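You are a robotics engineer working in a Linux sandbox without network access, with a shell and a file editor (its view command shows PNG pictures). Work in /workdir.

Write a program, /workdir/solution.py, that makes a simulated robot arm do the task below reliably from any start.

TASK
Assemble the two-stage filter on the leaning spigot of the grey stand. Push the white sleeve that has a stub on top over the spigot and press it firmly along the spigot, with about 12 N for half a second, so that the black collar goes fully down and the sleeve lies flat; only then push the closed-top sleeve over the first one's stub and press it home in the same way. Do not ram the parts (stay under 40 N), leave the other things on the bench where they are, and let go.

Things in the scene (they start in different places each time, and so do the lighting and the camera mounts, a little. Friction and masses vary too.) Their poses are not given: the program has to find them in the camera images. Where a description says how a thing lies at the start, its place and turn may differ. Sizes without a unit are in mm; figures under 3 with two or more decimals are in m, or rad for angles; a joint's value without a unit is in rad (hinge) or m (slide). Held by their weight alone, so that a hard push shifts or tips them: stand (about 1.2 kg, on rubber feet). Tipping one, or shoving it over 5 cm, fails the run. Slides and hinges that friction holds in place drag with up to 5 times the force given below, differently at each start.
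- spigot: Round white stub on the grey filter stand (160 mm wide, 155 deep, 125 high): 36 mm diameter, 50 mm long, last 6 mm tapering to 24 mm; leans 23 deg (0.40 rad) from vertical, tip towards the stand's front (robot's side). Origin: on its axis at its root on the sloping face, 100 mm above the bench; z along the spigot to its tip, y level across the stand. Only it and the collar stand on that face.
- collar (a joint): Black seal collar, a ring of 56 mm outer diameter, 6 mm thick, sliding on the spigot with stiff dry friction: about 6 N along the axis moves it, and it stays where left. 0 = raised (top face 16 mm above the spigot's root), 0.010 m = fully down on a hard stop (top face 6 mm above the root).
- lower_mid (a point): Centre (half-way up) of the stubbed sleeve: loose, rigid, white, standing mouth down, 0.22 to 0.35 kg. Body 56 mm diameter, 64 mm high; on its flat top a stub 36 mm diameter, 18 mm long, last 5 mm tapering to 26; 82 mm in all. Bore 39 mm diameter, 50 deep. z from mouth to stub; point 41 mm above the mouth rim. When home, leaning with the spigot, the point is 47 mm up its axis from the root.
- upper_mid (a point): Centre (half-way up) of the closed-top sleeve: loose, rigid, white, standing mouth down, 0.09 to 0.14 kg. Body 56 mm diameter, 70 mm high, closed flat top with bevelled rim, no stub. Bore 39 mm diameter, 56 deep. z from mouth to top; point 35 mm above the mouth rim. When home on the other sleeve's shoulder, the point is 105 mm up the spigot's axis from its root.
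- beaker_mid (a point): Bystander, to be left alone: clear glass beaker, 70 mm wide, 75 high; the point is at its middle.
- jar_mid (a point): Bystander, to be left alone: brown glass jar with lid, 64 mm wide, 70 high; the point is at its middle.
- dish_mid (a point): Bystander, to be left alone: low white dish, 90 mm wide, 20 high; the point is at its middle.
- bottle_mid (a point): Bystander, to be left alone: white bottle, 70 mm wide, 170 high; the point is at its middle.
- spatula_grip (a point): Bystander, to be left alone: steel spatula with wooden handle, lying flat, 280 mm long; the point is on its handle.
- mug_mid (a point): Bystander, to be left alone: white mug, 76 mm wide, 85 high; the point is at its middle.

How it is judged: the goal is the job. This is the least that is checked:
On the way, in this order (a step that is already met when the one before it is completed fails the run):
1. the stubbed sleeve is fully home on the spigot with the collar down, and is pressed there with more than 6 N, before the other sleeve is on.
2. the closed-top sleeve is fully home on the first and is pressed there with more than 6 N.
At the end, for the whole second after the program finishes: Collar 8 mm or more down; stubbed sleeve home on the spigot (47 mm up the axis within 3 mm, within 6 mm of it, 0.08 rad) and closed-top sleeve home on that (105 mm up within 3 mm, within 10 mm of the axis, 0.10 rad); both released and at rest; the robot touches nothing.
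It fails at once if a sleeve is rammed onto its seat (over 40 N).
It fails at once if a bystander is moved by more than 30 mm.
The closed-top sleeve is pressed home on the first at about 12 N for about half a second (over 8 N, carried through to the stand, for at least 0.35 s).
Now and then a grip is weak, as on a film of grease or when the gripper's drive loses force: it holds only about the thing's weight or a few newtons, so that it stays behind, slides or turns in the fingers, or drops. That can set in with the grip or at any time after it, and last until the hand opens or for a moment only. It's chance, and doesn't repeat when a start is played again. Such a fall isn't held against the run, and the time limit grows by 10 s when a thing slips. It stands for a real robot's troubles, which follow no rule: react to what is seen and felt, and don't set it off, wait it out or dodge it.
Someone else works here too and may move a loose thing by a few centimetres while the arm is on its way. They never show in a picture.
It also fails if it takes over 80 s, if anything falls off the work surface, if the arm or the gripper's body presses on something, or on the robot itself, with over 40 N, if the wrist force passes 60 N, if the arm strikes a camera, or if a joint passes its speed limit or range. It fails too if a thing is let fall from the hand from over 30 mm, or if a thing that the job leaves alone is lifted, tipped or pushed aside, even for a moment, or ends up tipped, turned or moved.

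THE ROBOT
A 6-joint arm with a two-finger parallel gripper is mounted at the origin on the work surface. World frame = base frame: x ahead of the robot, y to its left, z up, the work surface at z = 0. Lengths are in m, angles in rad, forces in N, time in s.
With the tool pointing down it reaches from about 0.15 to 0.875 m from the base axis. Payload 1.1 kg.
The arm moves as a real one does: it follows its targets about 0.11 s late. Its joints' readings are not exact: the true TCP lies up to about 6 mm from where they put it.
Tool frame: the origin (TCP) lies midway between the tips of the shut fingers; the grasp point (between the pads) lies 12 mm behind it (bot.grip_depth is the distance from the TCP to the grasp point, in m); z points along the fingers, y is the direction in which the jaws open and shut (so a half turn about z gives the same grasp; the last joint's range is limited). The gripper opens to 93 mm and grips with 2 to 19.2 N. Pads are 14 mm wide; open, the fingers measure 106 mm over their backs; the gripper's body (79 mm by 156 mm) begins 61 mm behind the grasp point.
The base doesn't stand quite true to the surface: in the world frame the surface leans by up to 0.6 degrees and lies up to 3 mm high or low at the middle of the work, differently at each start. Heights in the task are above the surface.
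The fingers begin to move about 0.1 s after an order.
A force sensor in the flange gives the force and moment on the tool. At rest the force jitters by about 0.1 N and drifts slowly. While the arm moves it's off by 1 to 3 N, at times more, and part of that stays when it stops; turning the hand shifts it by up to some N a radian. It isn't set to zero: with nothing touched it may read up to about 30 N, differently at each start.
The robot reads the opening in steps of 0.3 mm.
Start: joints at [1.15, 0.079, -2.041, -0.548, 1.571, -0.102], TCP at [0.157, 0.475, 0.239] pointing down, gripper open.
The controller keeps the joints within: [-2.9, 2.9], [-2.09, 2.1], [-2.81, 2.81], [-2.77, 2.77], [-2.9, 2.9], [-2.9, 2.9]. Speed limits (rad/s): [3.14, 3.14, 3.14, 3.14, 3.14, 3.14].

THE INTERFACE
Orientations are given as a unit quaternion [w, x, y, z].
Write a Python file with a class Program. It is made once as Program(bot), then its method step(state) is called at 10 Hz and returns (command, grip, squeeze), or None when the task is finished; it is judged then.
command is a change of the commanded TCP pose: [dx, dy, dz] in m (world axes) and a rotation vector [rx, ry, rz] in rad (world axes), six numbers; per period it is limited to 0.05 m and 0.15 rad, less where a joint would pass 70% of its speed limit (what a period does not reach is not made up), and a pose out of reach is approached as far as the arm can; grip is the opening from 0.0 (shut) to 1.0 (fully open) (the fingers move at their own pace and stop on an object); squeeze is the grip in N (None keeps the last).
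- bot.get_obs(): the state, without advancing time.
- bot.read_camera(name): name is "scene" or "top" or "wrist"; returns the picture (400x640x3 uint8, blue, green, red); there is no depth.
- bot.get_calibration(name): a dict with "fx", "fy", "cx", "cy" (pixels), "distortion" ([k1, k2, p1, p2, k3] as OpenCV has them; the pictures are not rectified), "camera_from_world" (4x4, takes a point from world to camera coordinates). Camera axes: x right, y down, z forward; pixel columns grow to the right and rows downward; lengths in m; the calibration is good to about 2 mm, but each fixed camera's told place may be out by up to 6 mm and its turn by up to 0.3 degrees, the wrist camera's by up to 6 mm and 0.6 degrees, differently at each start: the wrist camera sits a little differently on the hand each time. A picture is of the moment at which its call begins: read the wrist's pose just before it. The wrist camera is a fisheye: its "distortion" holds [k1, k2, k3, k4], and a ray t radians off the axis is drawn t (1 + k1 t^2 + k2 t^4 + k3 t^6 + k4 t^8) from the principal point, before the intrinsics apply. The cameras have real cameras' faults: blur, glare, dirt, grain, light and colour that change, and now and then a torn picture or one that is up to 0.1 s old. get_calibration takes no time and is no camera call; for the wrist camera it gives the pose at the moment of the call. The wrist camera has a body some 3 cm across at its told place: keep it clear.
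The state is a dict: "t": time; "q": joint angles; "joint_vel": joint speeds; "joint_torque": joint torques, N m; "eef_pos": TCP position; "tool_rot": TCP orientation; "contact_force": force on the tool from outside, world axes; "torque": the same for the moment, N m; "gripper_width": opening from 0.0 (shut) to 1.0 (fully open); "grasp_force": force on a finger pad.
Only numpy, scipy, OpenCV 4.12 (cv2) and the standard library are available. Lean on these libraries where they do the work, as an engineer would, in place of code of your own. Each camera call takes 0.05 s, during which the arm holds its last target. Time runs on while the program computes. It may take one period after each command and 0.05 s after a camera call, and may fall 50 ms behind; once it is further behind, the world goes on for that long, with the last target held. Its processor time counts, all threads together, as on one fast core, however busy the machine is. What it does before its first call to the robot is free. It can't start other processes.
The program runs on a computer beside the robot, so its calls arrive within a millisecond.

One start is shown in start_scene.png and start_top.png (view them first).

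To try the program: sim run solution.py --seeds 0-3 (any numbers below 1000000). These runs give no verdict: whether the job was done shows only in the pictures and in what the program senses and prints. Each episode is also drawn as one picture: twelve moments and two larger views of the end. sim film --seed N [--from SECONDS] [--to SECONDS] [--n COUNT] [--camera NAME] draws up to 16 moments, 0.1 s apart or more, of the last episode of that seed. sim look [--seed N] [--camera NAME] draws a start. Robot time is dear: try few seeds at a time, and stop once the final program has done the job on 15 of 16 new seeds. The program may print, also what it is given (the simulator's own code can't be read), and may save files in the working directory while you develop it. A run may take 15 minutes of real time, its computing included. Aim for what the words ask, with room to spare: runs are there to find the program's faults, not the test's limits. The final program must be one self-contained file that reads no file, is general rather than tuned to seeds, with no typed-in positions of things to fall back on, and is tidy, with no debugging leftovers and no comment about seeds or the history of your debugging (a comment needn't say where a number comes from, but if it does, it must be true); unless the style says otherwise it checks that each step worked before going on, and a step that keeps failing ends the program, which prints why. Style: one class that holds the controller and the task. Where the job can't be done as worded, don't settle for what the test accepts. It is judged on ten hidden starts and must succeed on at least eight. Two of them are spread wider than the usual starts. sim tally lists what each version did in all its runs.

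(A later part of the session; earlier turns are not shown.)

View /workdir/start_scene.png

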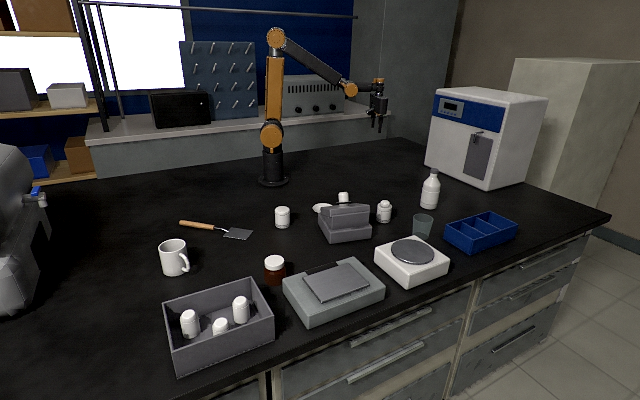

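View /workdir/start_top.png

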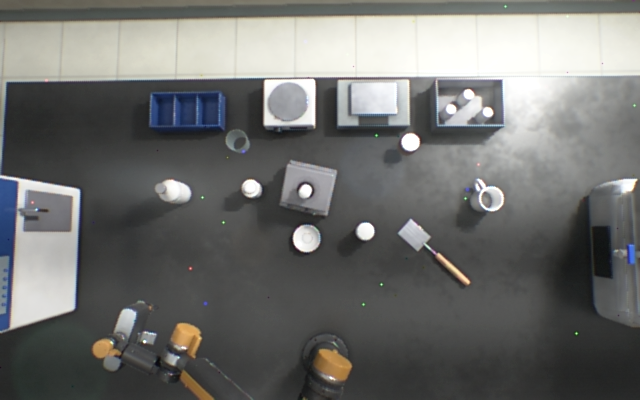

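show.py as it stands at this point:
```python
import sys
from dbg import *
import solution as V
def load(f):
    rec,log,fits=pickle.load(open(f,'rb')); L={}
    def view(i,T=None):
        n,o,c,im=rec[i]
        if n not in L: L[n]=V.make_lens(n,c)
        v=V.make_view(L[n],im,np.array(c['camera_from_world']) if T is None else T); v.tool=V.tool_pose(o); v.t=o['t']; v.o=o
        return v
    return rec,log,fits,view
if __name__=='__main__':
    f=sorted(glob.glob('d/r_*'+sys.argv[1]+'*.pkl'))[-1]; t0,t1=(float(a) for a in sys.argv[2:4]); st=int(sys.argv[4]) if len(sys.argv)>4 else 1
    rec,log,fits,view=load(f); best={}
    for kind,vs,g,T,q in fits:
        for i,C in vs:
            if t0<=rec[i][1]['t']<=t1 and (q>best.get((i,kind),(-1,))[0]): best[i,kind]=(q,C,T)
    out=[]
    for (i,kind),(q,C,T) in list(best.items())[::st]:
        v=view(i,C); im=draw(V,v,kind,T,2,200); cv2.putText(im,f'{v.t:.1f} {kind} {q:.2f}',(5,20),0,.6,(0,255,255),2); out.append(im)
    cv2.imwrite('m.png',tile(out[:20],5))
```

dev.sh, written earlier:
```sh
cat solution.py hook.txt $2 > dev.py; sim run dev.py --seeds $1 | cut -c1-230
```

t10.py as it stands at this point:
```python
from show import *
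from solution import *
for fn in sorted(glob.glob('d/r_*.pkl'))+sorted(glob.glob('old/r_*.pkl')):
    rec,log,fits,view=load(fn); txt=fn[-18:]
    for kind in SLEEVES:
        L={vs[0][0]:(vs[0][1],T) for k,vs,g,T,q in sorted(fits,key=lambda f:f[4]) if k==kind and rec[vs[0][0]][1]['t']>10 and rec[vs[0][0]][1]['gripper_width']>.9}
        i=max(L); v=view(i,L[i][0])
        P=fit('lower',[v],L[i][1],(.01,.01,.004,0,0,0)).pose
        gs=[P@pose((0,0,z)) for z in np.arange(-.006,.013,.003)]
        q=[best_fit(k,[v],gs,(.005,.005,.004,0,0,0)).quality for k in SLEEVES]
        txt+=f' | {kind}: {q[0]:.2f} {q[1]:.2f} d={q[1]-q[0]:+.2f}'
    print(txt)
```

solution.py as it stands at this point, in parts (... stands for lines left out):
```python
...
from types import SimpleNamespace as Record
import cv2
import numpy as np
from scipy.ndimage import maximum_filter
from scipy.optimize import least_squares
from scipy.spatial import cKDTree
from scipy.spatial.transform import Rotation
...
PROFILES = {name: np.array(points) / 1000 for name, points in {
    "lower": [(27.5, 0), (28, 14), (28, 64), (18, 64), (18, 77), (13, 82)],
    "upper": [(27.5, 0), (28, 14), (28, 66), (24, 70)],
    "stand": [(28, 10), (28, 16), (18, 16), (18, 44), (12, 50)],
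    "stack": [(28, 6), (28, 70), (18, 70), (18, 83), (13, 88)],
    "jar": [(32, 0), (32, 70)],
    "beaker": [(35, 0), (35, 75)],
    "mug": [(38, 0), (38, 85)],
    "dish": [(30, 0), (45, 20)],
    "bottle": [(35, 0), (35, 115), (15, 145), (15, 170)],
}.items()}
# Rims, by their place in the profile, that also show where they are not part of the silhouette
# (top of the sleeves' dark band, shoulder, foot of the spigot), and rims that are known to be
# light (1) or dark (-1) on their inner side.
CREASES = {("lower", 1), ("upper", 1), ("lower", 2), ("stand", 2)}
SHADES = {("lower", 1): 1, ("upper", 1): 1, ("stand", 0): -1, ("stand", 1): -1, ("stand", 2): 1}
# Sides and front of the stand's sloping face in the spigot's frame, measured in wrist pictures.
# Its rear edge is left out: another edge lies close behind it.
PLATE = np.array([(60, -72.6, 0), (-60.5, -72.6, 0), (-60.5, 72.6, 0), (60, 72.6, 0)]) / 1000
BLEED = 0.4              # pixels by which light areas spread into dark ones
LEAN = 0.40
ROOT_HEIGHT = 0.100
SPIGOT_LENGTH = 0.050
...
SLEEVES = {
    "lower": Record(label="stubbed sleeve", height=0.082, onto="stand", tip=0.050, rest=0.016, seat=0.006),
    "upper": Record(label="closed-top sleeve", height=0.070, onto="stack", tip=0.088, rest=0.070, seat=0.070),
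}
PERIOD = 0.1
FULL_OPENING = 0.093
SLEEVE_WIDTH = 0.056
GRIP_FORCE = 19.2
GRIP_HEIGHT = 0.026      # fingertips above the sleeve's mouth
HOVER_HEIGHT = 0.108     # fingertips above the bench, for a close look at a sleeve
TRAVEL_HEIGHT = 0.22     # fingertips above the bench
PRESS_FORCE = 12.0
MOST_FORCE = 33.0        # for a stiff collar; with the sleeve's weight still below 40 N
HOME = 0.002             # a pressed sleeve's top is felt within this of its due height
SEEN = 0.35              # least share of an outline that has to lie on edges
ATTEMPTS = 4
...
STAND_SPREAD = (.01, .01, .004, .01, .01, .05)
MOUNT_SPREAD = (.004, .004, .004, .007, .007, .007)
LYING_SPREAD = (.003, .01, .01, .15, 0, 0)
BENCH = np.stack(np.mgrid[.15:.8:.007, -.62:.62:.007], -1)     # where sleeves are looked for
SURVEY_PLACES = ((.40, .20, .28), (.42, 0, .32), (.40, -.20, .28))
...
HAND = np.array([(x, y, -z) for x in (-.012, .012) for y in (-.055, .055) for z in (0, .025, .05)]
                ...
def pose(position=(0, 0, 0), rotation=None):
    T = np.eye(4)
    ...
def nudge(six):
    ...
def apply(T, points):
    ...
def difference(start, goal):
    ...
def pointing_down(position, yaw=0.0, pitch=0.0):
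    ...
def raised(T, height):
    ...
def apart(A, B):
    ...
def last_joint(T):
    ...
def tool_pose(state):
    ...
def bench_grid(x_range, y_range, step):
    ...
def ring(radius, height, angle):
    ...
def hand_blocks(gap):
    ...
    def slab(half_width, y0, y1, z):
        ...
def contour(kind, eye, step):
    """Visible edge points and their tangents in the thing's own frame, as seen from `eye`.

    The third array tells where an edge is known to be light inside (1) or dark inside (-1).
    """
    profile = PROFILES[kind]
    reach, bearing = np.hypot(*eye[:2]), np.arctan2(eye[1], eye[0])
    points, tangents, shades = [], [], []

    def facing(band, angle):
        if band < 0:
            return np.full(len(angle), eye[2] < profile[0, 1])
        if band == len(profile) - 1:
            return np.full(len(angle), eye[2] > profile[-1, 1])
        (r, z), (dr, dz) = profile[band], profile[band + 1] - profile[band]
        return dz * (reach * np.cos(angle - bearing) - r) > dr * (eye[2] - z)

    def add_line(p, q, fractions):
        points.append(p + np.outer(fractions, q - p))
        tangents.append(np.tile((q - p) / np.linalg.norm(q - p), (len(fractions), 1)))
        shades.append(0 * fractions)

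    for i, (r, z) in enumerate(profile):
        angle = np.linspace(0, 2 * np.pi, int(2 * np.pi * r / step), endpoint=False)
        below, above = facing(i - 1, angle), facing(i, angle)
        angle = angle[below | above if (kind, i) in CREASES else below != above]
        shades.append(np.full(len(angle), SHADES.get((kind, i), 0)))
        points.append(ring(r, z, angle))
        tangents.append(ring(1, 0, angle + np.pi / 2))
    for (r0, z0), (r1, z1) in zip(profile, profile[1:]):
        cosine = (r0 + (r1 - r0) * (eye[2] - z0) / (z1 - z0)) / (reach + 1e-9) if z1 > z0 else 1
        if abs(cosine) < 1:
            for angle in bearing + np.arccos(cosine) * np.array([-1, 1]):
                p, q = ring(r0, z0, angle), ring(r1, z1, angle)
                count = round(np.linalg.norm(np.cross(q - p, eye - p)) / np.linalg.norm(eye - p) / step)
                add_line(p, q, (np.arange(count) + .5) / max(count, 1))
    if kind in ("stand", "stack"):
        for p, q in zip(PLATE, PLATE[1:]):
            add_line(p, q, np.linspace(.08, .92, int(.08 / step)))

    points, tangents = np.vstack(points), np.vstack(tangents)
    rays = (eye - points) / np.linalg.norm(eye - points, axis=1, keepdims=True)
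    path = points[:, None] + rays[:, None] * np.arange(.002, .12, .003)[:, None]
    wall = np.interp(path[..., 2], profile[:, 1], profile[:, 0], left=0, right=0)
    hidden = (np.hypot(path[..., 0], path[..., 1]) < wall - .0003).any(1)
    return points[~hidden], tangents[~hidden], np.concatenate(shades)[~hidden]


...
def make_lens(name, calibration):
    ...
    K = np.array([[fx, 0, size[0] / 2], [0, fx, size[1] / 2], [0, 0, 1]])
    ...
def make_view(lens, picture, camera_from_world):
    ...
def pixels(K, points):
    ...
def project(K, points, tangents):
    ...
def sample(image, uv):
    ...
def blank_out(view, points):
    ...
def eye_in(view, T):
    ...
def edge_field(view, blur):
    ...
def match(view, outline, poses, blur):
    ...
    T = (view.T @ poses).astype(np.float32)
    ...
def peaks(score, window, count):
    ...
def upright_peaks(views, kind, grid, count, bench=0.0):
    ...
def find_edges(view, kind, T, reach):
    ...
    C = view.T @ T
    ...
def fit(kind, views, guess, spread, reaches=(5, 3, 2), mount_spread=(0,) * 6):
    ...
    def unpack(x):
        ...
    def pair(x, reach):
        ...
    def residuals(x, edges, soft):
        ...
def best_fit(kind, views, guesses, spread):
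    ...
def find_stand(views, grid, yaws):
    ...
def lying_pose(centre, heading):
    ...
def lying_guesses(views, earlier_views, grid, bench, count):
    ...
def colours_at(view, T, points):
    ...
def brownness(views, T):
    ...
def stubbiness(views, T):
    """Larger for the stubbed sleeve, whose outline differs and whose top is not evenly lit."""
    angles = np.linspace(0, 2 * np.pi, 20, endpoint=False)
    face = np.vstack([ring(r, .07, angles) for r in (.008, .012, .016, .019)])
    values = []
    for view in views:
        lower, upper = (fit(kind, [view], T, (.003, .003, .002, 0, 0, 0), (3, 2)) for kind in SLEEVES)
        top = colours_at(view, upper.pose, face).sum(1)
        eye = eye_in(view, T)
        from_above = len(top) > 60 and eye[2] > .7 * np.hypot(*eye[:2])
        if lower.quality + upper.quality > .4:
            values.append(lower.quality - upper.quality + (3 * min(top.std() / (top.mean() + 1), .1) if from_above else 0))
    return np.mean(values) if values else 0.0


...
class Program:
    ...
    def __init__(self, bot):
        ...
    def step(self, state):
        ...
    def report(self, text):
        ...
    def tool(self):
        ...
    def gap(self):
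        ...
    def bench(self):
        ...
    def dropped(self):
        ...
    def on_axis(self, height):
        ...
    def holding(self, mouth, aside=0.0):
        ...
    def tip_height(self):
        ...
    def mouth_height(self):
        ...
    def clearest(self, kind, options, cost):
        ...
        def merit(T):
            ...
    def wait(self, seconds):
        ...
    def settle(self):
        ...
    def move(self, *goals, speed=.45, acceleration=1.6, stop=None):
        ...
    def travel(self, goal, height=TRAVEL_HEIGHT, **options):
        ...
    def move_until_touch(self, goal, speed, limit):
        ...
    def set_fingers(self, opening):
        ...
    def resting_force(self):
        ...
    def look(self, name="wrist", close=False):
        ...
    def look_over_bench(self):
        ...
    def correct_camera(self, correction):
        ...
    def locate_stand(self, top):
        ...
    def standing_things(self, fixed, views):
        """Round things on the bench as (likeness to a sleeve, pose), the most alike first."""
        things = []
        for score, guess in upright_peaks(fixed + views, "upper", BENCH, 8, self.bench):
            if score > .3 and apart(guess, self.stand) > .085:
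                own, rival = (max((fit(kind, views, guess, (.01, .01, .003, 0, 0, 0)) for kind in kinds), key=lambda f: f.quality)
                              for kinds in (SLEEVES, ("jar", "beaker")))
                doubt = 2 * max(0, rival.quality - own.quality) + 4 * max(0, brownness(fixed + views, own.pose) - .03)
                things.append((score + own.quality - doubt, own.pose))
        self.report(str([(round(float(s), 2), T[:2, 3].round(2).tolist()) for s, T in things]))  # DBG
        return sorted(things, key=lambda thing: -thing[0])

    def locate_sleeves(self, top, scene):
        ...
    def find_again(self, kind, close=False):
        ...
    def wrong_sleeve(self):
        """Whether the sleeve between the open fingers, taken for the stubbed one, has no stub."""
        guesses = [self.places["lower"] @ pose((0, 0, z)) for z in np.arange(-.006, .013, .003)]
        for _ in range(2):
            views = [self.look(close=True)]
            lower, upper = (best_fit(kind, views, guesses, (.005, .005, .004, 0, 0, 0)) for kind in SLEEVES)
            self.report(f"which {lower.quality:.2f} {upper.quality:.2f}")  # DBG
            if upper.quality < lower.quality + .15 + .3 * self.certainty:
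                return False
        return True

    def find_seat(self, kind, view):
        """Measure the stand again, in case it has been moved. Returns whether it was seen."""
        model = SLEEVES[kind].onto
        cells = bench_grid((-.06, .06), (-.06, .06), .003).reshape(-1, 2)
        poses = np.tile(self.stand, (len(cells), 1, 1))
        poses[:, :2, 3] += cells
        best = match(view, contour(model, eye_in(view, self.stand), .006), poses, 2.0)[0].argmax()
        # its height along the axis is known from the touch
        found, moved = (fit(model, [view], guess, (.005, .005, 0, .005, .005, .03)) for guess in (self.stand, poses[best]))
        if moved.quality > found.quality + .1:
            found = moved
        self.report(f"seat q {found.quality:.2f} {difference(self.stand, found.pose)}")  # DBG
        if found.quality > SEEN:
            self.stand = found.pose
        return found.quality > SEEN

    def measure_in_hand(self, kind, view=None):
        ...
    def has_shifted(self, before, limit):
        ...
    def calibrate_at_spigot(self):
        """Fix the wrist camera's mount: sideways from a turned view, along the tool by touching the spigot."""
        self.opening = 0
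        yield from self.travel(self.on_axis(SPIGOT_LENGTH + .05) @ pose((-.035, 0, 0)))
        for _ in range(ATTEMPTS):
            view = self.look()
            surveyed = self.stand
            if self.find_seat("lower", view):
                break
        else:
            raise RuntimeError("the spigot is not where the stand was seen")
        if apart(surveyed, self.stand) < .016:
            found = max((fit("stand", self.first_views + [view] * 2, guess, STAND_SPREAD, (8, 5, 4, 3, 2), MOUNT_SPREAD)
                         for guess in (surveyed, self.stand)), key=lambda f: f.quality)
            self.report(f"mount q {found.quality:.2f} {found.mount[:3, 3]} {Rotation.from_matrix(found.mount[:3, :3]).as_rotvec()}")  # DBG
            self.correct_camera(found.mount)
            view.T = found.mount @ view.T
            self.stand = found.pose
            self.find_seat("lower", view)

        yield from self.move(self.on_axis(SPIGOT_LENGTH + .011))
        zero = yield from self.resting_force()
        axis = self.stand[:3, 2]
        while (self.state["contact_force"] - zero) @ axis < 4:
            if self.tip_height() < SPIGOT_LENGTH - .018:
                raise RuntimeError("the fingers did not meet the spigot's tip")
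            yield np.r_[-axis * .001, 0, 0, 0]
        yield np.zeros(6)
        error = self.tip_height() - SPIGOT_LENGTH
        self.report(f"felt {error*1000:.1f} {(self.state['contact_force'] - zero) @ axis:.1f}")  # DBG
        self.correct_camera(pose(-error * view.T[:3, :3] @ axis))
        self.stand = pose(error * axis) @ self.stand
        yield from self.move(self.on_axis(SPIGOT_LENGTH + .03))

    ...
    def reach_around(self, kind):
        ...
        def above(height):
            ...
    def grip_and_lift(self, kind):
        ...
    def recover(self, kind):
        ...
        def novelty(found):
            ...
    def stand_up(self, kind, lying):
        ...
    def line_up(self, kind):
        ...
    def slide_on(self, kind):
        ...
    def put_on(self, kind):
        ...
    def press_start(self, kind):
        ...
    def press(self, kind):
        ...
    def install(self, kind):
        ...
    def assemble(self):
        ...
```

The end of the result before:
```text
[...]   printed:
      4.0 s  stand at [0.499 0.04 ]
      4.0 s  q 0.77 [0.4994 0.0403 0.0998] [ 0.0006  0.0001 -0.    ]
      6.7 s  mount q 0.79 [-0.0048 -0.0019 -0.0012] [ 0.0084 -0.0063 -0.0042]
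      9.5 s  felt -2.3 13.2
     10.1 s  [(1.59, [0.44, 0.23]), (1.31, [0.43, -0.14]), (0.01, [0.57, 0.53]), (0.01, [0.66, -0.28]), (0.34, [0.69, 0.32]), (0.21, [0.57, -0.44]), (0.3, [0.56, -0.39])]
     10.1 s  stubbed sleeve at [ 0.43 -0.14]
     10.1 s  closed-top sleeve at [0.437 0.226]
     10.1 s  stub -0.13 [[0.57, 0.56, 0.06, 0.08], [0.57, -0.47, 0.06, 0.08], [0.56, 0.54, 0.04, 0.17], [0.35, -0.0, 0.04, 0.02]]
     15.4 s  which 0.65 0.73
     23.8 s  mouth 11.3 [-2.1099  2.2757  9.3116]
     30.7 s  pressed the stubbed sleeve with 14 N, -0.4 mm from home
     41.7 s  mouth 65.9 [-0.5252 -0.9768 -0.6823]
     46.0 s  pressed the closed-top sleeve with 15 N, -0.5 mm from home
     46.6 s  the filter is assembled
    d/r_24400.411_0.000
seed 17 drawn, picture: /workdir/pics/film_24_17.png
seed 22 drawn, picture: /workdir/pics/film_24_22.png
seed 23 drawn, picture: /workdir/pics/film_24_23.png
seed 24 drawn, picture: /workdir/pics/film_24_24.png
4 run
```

```bash
cd /workdir; cat > t10.py <<'E'
from show import *
from solution import *
import solution as V
out=[]
V.CREASES|={('lower',3)}
for fn in sorted(glob.glob('d/r_*.pkl'))+sorted(glob.glob('old/r_*.pkl')):
    rec,log,fits,view=load(fn); txt=fn[-18:]
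    t=np.array([s['t'] for s,_ in log]); F=np.array([s['contact_force'][2] for s,_ in log]); z=np.array([s['eef_pos'][2] for s,_ in log]); w=np.array([s['gripper_width'] for s,_ in log])
    for kind in SLEEVES:
        L={vs[0][0]:(vs[0][1],T) for k,vs,g,T,q in sorted(fits,key=lambda f:f[4]) if k==kind and rec[vs[0][0]][1]['t']>11 and rec[vs[0][0]][1]['gripper_width']>.9}
        i=max(L); v=view(i,L[i][0])
        gs=[L[i][1]@pose((0,0,z)) for z in np.arange(-.006,.013,.003)]
        f=best_fit('lower',[v],gs,(.005,.005,.004,0,0,0))
        e=find_edges(v,'lower',f.pose,3); p=contour('lower',eye_in(v,f.pose),.003)[0]
        a=lambda p:(np.hypot(p[:,0],p[:,1])<.02)&(p[:,2]<.076)
        b=e.weight[a(e.points)].sum()/a(p).sum()
        k=np.searchsorted(t,v.t); j=k+np.argmax(z[k:]>z[k:k+12].min()+.0145)
        kk=k+np.argmax(w[k:]<.95)
        txt+=f' | {kind}: stub {b:.2f} weight {F[kk-2:kk].mean()-F[j+1:j+3].mean():.2f}'
        if fn[0]=='d': out.append(draw(V,v,'lower',f.pose,2.3,170))
    print(txt)
cv2.imwrite('m.png',tile(out,4))
E
python3 t10.py
```

View /workdir/m.png

```text
4399.626_0.000.pkl | lower: stub 0.68 weight 3.29 | upper: stub 0.00 weight 1.09
4400.393_0.000.pkl | lower: stub 0.76 weight 3.71 | upper: stub 0.00 weight 2.13
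4400.411_0.000.pkl | lower: stub 0.05 weight 3.01 | upper: stub 0.00 weight 1.58
4400.601_0.000.pkl | lower: stub 0.65 weight 3.99 | upper: stub 0.00 weight 1.30
3659.171_0.000.pkl | lower: stub 0.74 weight 3.65 | upper: stub 0.00 weight 0.99
3856.875_0.000.pkl | lower: stub 0.73 weight 3.13 | upper: stub 0.18 weight 1.73
3856.913_0.000.pkl | lower: stub 0.93 weight 3.82 | upper: stub 0.00 weight 2.50
3856.917_0.000.pkl | lower: stub 0.87 weight 2.55 | upper: stub 0.10 weight 1.55
3856.989_0.000.pkl | lower: stub 0.82 weight 3.70 | upper: stub 0.24 weight 2.51
4057.197_0.000.pkl | lower: stub 0.80 weight 2.66 | upper: stub 0.02 weight 2.05
4057.268_0.000.pkl | lower: stub 0.05 weight 3.19 | upper: stub 0.00 weight 2.06
4057.458_0.000.pkl | lower: stub 0.57 weight 3.98 | upper: stub 0.00 weight 2.56
4057.465_0.000.pkl | lower: stub 0.76 weight 3.71 | upper: stub 0.00 weight 1.76
4101.007_0.000.pkl | lower: stub 0.59 weight 2.17 | upper: stub 0.00 weight 1.92
4102.032_0.000.pkl | lower: stub 0.44 weight 3.68 | upper: stub 0.00 weight 1.52
4109.803_0.000.pkl | lower: stub 0.38 weight 4.19 | upper: stub 0.00 weight 2.00
4116.911_0.000.pkl | lower: stub 0.29 weight 3.76 | upper: stub 0.00 weight 1.96
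```

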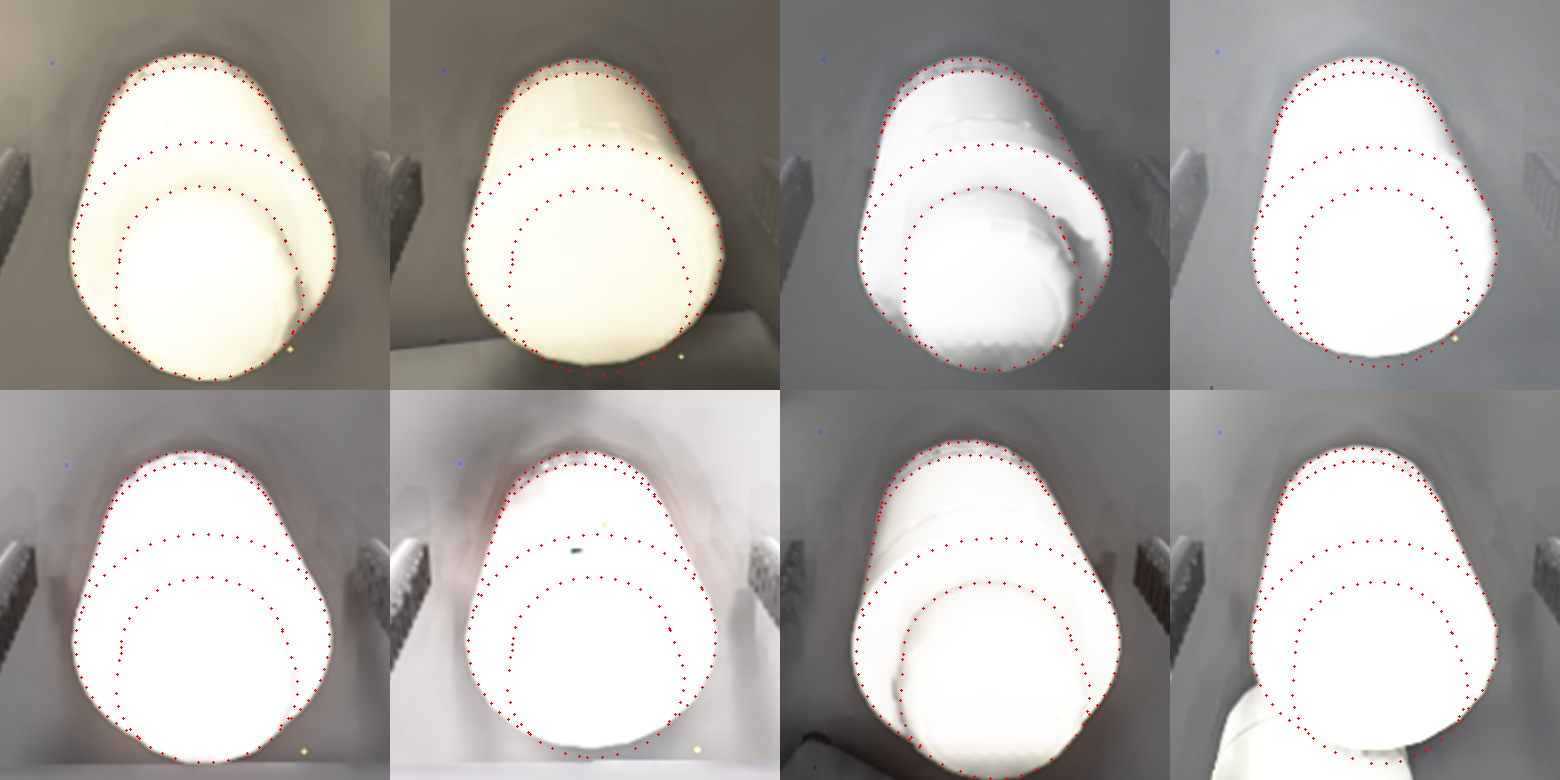

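```bash
cd /workdir; python3 - <<'E'
s=open('solution.py').read()
def rep(a,b):
    global s
    assert s.count(a)>=1,a
    s=s.replace(a,b)
rep('''}.items()}
''','''}.items()}
# The sleeves once more, with nothing but their silhouettes: these compare fairly in any light.
SILHOUETTES = ("lower silhouette", "upper silhouette")
PROFILES.update(zip(SILHOUETTES, (PROFILES["lower"], PROFILES["upper"])))
''')
rep("np.arange(.002, .12, .003)[:, None]","np.arange(-.1 if kind in SILHOUETTES else .002, .12, .003)[:, None]")
rep("(.003, .003, .002, 0, 0, 0), (3, 2)) for kind in SLEEVES)","(.003, .003, .002, 0, 0, 0), (3, 2)) for kind in SILHOUETTES)")
rep("(.005, .005, .004, 0, 0, 0)) for kind in SLEEVES)","(.005, .005, .004, 0, 0, 0)) for kind in SILHOUETTES)")
rep("for kinds in (SLEEVES, ","for kinds in (SILHOUETTES, ")
rep('''    def find_seat(self, kind, view):
        """Measure the stand again, in case it has been moved. Returns whether it was seen."""''','''    def find_seat(self, kind, view, depth=0.0):
        """Measure the stand again, in case it has been moved. Returns whether it was seen.

        Its height along the axis, once known by touch, is kept; before that it may be out by `depth`.
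        """''')
rep("        # its height along the axis is known from the touch\n","")
rep("(.005, .005, 0, .005, .005, .03)","(.005, .005, depth, .005, .005, .03)")
rep('''self.find_seat("lower", view)''','''self.find_seat("lower", view, .005)''')
open('solution.py','w').write(s)
E
cat > t10.py <<'E'
from show import *
from solution import *
for fn in sorted(glob.glob('d/r_*.pkl'))+sorted(glob.glob('old/r_*.pkl')):
    rec,log,fits,view=load(fn); txt=fn[-18:]; st=[]
    for kind in SLEEVES:
        L={vs[0][0]:(vs[0][1],T) for k,vs,g,T,q in sorted(fits,key=lambda f:f[4]) if k==kind and rec[vs[0][0]][1]['t']>11 and rec[vs[0][0]][1]['gripper_width']>.9}
        i=max(L); v=view(i,L[i][0])
        gs=[L[i][1]@pose((0,0,z)) for z in np.arange(-.006,.013,.003)]
        q=[best_fit(k,[v],gs,(.005,.005,.004,0,0,0)).quality for k in SILHOUETTES]
        c=[f for f in fits if f[0]=='upper' and len(f[1])==3 and apart(f[3],L[i][1])<.045]; c=max(c,key=lambda f:f[4])
        vs=[view(j,C) for j,C in c[1]]
        for w in vs:
            b,fg=hand_blocks(.093)
            for x in [b]+fg: blank_out(w,apply(w.tool,x))
        st.append(stubbiness([view(1)]+vs,c[3]))
        txt+=f' | {kind}: {q[0]:.2f} {q[1]:.2f} d={q[1]-q[0]:+.2f}'
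    print(txt,np.round(st,2))
E
python3 t10.py
```

```text
4399.626_0.000.pkl | lower: 0.97 0.83 d=-0.15 | upper: 0.82 0.95 d=+0.14 [ 0.24 -0.03]
4400.393_0.000.pkl | lower: 0.86 0.76 d=-0.10 | upper: 0.77 0.95 d=+0.19 [0.31 0.08]
4400.411_0.000.pkl | lower: 0.96 0.81 d=-0.15 | upper: 0.84 0.93 d=+0.09 [0.06 0.01]
4400.601_0.000.pkl | lower: 0.93 0.84 d=-0.10 | upper: 0.79 0.89 d=+0.11 [0.24 0.04]
3659.171_0.000.pkl | lower: 0.80 0.71 d=-0.08 | upper: 0.85 0.97 d=+0.13 [0.39 0.09]
3856.875_0.000.pkl | lower: 0.79 0.76 d=-0.02 | upper: 0.61 0.75 d=+0.14 [ 0.22 -0.04]
3856.913_0.000.pkl | lower: 0.81 0.75 d=-0.07 | upper: 0.83 0.93 d=+0.10 [0.14 0.02]
3856.917_0.000.pkl | lower: 0.86 0.85 d=-0.01 | upper: 0.70 0.97 d=+0.26 [ 0.21 -0.06]
3856.989_0.000.pkl | lower: 0.55 0.47 d=-0.07 | upper: 0.55 0.62 d=+0.07 [0.11 0.03]
4057.197_0.000.pkl | lower: 0.95 0.77 d=-0.18 | upper: 0.74 0.85 d=+0.11 [ 0.22 -0.03]
4057.268_0.000.pkl | lower: 0.89 0.75 d=-0.14 | upper: 0.79 0.92 d=+0.14 [ 0.17 -0.03]
4057.458_0.000.pkl | lower: 0.97 0.83 d=-0.14 | upper: 0.81 0.97 d=+0.16 [ 0.15 -0.04]
4057.465_0.000.pkl | lower: 0.85 0.73 d=-0.12 | upper: 0.77 0.93 d=+0.16 [ 0.2  -0.02]
4101.007_0.000.pkl | lower: 0.96 0.83 d=-0.13 | upper: 0.76 0.91 d=+0.14 [0.18 0.02]
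4102.032_0.000.pkl | lower: 0.92 0.79 d=-0.13 | upper: 0.83 0.95 d=+0.11 [ 0.19 -0.04]
4109.803_0.000.pkl | lower: 0.82 0.67 d=-0.15 | upper: 0.87 0.99 d=+0.13 [0.2 0. ]
4116.911_0.000.pkl | lower: 0.94 0.83 d=-0.12 | upper: 0.78 0.90 d=+0.12 [0.19 0.03]
```

```bash
cd /workdir; sed -i 's/lower.quality + .15 + .3 \* self.certainty/lower.quality + .03 + .3 * self.certainty/' solution.py
cat > f_drop.txt <<'E'
def FAULT(s,st,r):
    m=s.mem
    if 'which' not in m:
        rg=np.random.default_rng(abs(int(st['contact_force'][0]*1000))); m['which']=rg.choice(['lower','upper']); m['d']=rg.uniform(.0,.5); m['n']=0
    kind='lower' if 'lower' in s.places else 'upper'
    if m['n']==0 and s.in_hand is not None and st['grasp_force']>10 and abs(s.gap-.055)<.004 and kind==m['which'] and st['eef_pos'][2]>.15:
        a=apart(s.tool,s.places[kind])
        if a>.01+m['d']*apart(s.stand,s.places[kind])*.6: m['n']=1; print('INJECT',st['t'],kind,st['eef_pos'])
    if 0<m['n']<4: m['n']+=1; return r[0],.75,r[2]
    return r
E
mv d/r_* old/; sh dev.sh 25-28 f_drop.txt
```

```text
seed 25: stopped at 54.85 s: the arm or the gripper's body pressed on something with over 40 N (arm forearm on table_c0) (54.85 s, 5.17 s of it while the program computed)
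  peaks (forces smoothed over 0.04 s; joint_speed as a share of its limit): {'wrist_N': 14.02, 'joint_speed': 0.61}
  printed:
      4.0 s  stand at [ 0.564 -0.059]
      4.0 s  q 0.82 [ 0.5637 -0.0594  0.0989] [-0.0001 -0.0003  0.0009]
      6.6 s  mount q 0.81 [-0.0061  0.0031  0.0008] [ 0.0045 -0.0016 -0.0038]
      9.5 s  felt -2.9 11.0
     10.1 s  [(1.36, [0.43, 0.27]), (1.17, [0.38, -0.35]), (0.55, [0.6, 0.5]), (0.64, [0.66, -0.31]), (0.33, [0.67, 0.3]), (0.56, [0.35, 0.01]), (0.29, [0.59, -0.53])]
     10.1 s  stubbed sleeve at [0.428 0.272]
     10.1 s  closed-top sleeve at [ 0.38  -0.352]
     10.1 s  stub 0.16 [[0.61, 0.51, 0.06, 0.08], [0.57, -0.51, 0.06, 0.08], [0.61, 0.51, 0.04, 0.17], [0.33, 0.01, 0.04, 0.02]]
     15.2 s  which 0.94 0.88
     23.8 s  mouth 11.7 [-3.8162  1.3597  9.3047]
     30.7 s  pressed the stubbed sleeve with 13 N, -0.6 mm from home
    INJECT 37.3917 upper [ 0.4029 -0.2943  0.2409]
     38.0 s  looking for the closed-top sleeve
     43.4 s  seated 0.32 standing 0.39 [ 0.2498 -0.1339 -0.0022] lying 0.55 0.55 [ 0.212 -0.116  0.028] [ 0.902  -0.4316  0.    ]
     43.4 s  standing the closed-top sleeve up
     47.8 s  lying q 0.81 [-0.0069  0.0052 -0.0011  0.     -0.     -0.0372]
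seed 26: ran (42.32 s, 9.82 s of it while the program computed)
  peaks (forces smoothed over 0.04 s; joint_speed as a share of its limit): {'wrist_N': 10.53, 'joint_speed': 0.63}
  printed:
      4.0 s  stand at [0.613 0.061]
      4.0 s  q 0.81 [0.613  0.0615 0.0968] [ 0.0003 -0.0007  0.0024]
      6.6 s  mount q 0.76 [-0.0002  0.0056  0.0019] [-0.0015 -0.0125  0.0029]
      9.6 s  felt -4.3 9.9
     10.2 s  [(1.36, [0.57, 0.31]), (1.22, [0.6, -0.27]), (0.35, [0.52, 0.53]), (0.53, [0.7, -0.3]), (0.34, [0.65, 0.26]), (0.71, [0.37, 0.0]), (0.41, [0.55, -0.49])]
     10.2 s  stubbed sleeve at [0.574 0.312]
     10.2 s  closed-top sleeve at [ 0.599 -0.267]
     10.2 s  stub 0.27 [[0.51, 0.56, 0.06, 0.08], [0.54, -0.49, 0.06, 0.08], [0.51, 0.56, 0.04, 0.17], [0.36, -0.0, 0.04, 0.02]]
     13.2 s  looking for the stubbed sleeve
     18.2 s  seated 0.28 standing 0.59 [ 0.5739  0.3121 -0.0074] lying 0.31 0.29 [ 0.7745 -0.1749  0.0183] [-0.002  1.     0.   ]
     23.1 s  looking for the stubbed sleeve
     28.1 s  seated 0.28 standing 0.59 [ 0.5739  0.3119 -0.0073] lying 0.18 0.18 [0.6154 0.0379 0.0231] [0.9592 0.2828 0.    ]
     33.2 s  looking for the stubbed sleeve
     38.1 s  seated 0.28 standing 0.59 [ 0.5739  0.312  -0.0073] lying 0.27 0.26 [ 0.7754 -0.1743  0.0194] [-0.0288  0.9996  0.    ]
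     38.1 s  giving up: the stubbed sleeve keeps being lost
    d/r_24512.723_0.000
seed 27: ran (48.07 s, 5.32 s of it while the program computed)
  peaks (forces smoothed over 0.04 s; joint_speed as a share of its limit): {'wrist_N': 15.03, 'joint_speed': 0.57}; upsets: ['lower_stage was moved 32 mm at 11.7 s']
  printed:
      4.0 s  stand at [0.632 0.085]
      4.0 s  q 0.76 [0.6322 0.0845 0.0992] [0.0003 0.0002 0.0002]
      6.7 s  mount q 0.75 [0.0033 0.0019 0.0006] [ 0.0035 -0.0017 -0.0024]
      9.3 s  felt -0.5 9.6
      9.9 s  [(1.5, [0.43, 0.18]), (1.16, [0.56, -0.2]), (0.46, [0.59, 0.44]), (0.48, [0.69, -0.3]), (0.38, [0.67, 0.3]), (0.46, [0.4, -0.03]), (0.14, [0.5, -0.57])]
      9.9 s  stubbed sleeve at [ 0.563 -0.198]
      9.9 s  closed-top sleeve at [0.435 0.18 ]
      9.9 s  stub -0.15 [[0.6, 0.46, 0.06, 0.08], [0.42, -0.03, 0.06, 0.08], [0.6, 0.46, 0.04, 0.17], [0.42, -0.03, 0.04, 0.02]]
     15.4 s  which 0.90 0.80
     23.7 s  mouth 12.4 [ 0.1574  0.9492 -0.7648]
     31.0 s  pressed the stubbed sleeve with 14 N, -1.1 mm from home
    INJECT 37.2917 upper [0.4946 0.1652 0.243 ]
     38.4 s  looking for the closed-top sleeve
     43.8 s  seated 0.29 standing 0.30 [ 0.7658 -0.5613  0.0017] lying 0.31 0.31 [0.725  0.0288 0.0262] [-1.     -0.0036  0.    ]
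     43.8 s  giving up: the closed-top sleeve was not found again
    d/r_24512.678_0.000
seed 28: stopped at 34.90 s: the arm or the gripper's body pressed on something with over 40 N (arm wrist1 on dish_c2) (34.9 s, 4.83 s of it while the program computed)
  peaks (forces smoothed over 0.04 s; joint_speed as a share of its limit): {'wrist_N': 11.45, 'joint_speed': 0.7}
  printed:
      4.0 s  stand at [0.533 0.101]
      4.0 s  q 0.58 [0.5332 0.1007 0.0997] [ 0.0005  0.0006 -0.0003]
      6.7 s  mount q 0.62 [-0.0012  0.0009 -0.0024] [ 0.0088 -0.0085 -0.0014]
      9.0 s  felt 2.8 10.3
      9.6 s  [(1.28, [0.46, 0.25]), (0.57, [0.57, 0.51]), (0.98, [0.57, -0.16]), (0.17, [0.68, 0.37]), (0.43, [0.68, -0.31]), (0.51, [0.35, -0.04]), (0.44, [0.6, -0.47])]
      9.6 s  stubbed sleeve at [ 0.566 -0.155]
      9.6 s  closed-top sleeve at [0.459 0.252]
      9.6 s  stub -0.15 [[0.57, 0.53, 0.06, 0.08], [0.58, -0.45, 0.06, 0.08], [0.57, 0.53, 0.04, 0.17], [0.35, -0.05, 0.04, 0.02]]
     14.4 s  which 0.78 0.68
    INJECT 16.8167 lower [ 0.5651 -0.1372  0.1971]
     17.4 s  looking for the stubbed sleeve
     22.9 s  seated 0.18 standing 0.25 [ 0.328  -0.2351 -0.0006] lying 0.50 0.50 [ 0.6302 -0.0576  0.0297] [ 0.9677 -0.2523  0.    ]
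     22.9 s  standing the stubbed sleeve up
     27.9 s  lying q 0.78 [-0.0001  0.0027 -0.0029 -0.      0.      0.0226]
seed 25 drawn, picture: /workdir/pics/film_28_25.png
seed 26 drawn, picture: /workdir/pics/film_28_26.png
seed 27 drawn, picture: /workdir/pics/film_28_27.png
seed 28 drawn, picture: /workdir/pics/film_28_28.png
4 run
```

```bash
cd /workdir; grep again d/r_24512.723*.txt; cat > t11.py <<'E'
from show import *
rec,log,fits,view=load(glob.glob('d/r_24512.723*.pkl')[0]); out=[rec[i][3] for i in (3,5,6)]
rec,log,fits,view=load(glob.glob('d/r_24512.678*.pkl')[0]); out+=[r[3] for r in rec[-3:]]
cv2.imwrite('m.png',tile(out,3))
E
python3 t11.py
```

View /workdir/m.png

View /workdir/pics/film_28_28.png

View /workdir/pics/film_28_25.png

```text
 13.2 again lower q 0.23 [ 0.0014  0.0006 -0.    ]
 13.2 again lower q 0.25 [ 0.0014  0.0006 -0.    ]
 13.2 again lower q 0.26 [ 0.0014  0.0006 -0.    ]
 23.1 again lower q 0.26 [ 0.002   0.0007 -0.    ]
 23.1 again lower q 0.26 [ 0.002   0.0007 -0.    ]
 23.1 again lower q 0.25 [ 0.002   0.0007 -0.    ]
 33.2 again lower q 0.26 [ 0.0021  0.0008 -0.    ]
 33.2 again lower q 0.25 [ 0.0022  0.0008 -0.    ]
 33.2 again lower q 0.26 [ 0.0021  0.0008 -0.    ]
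```

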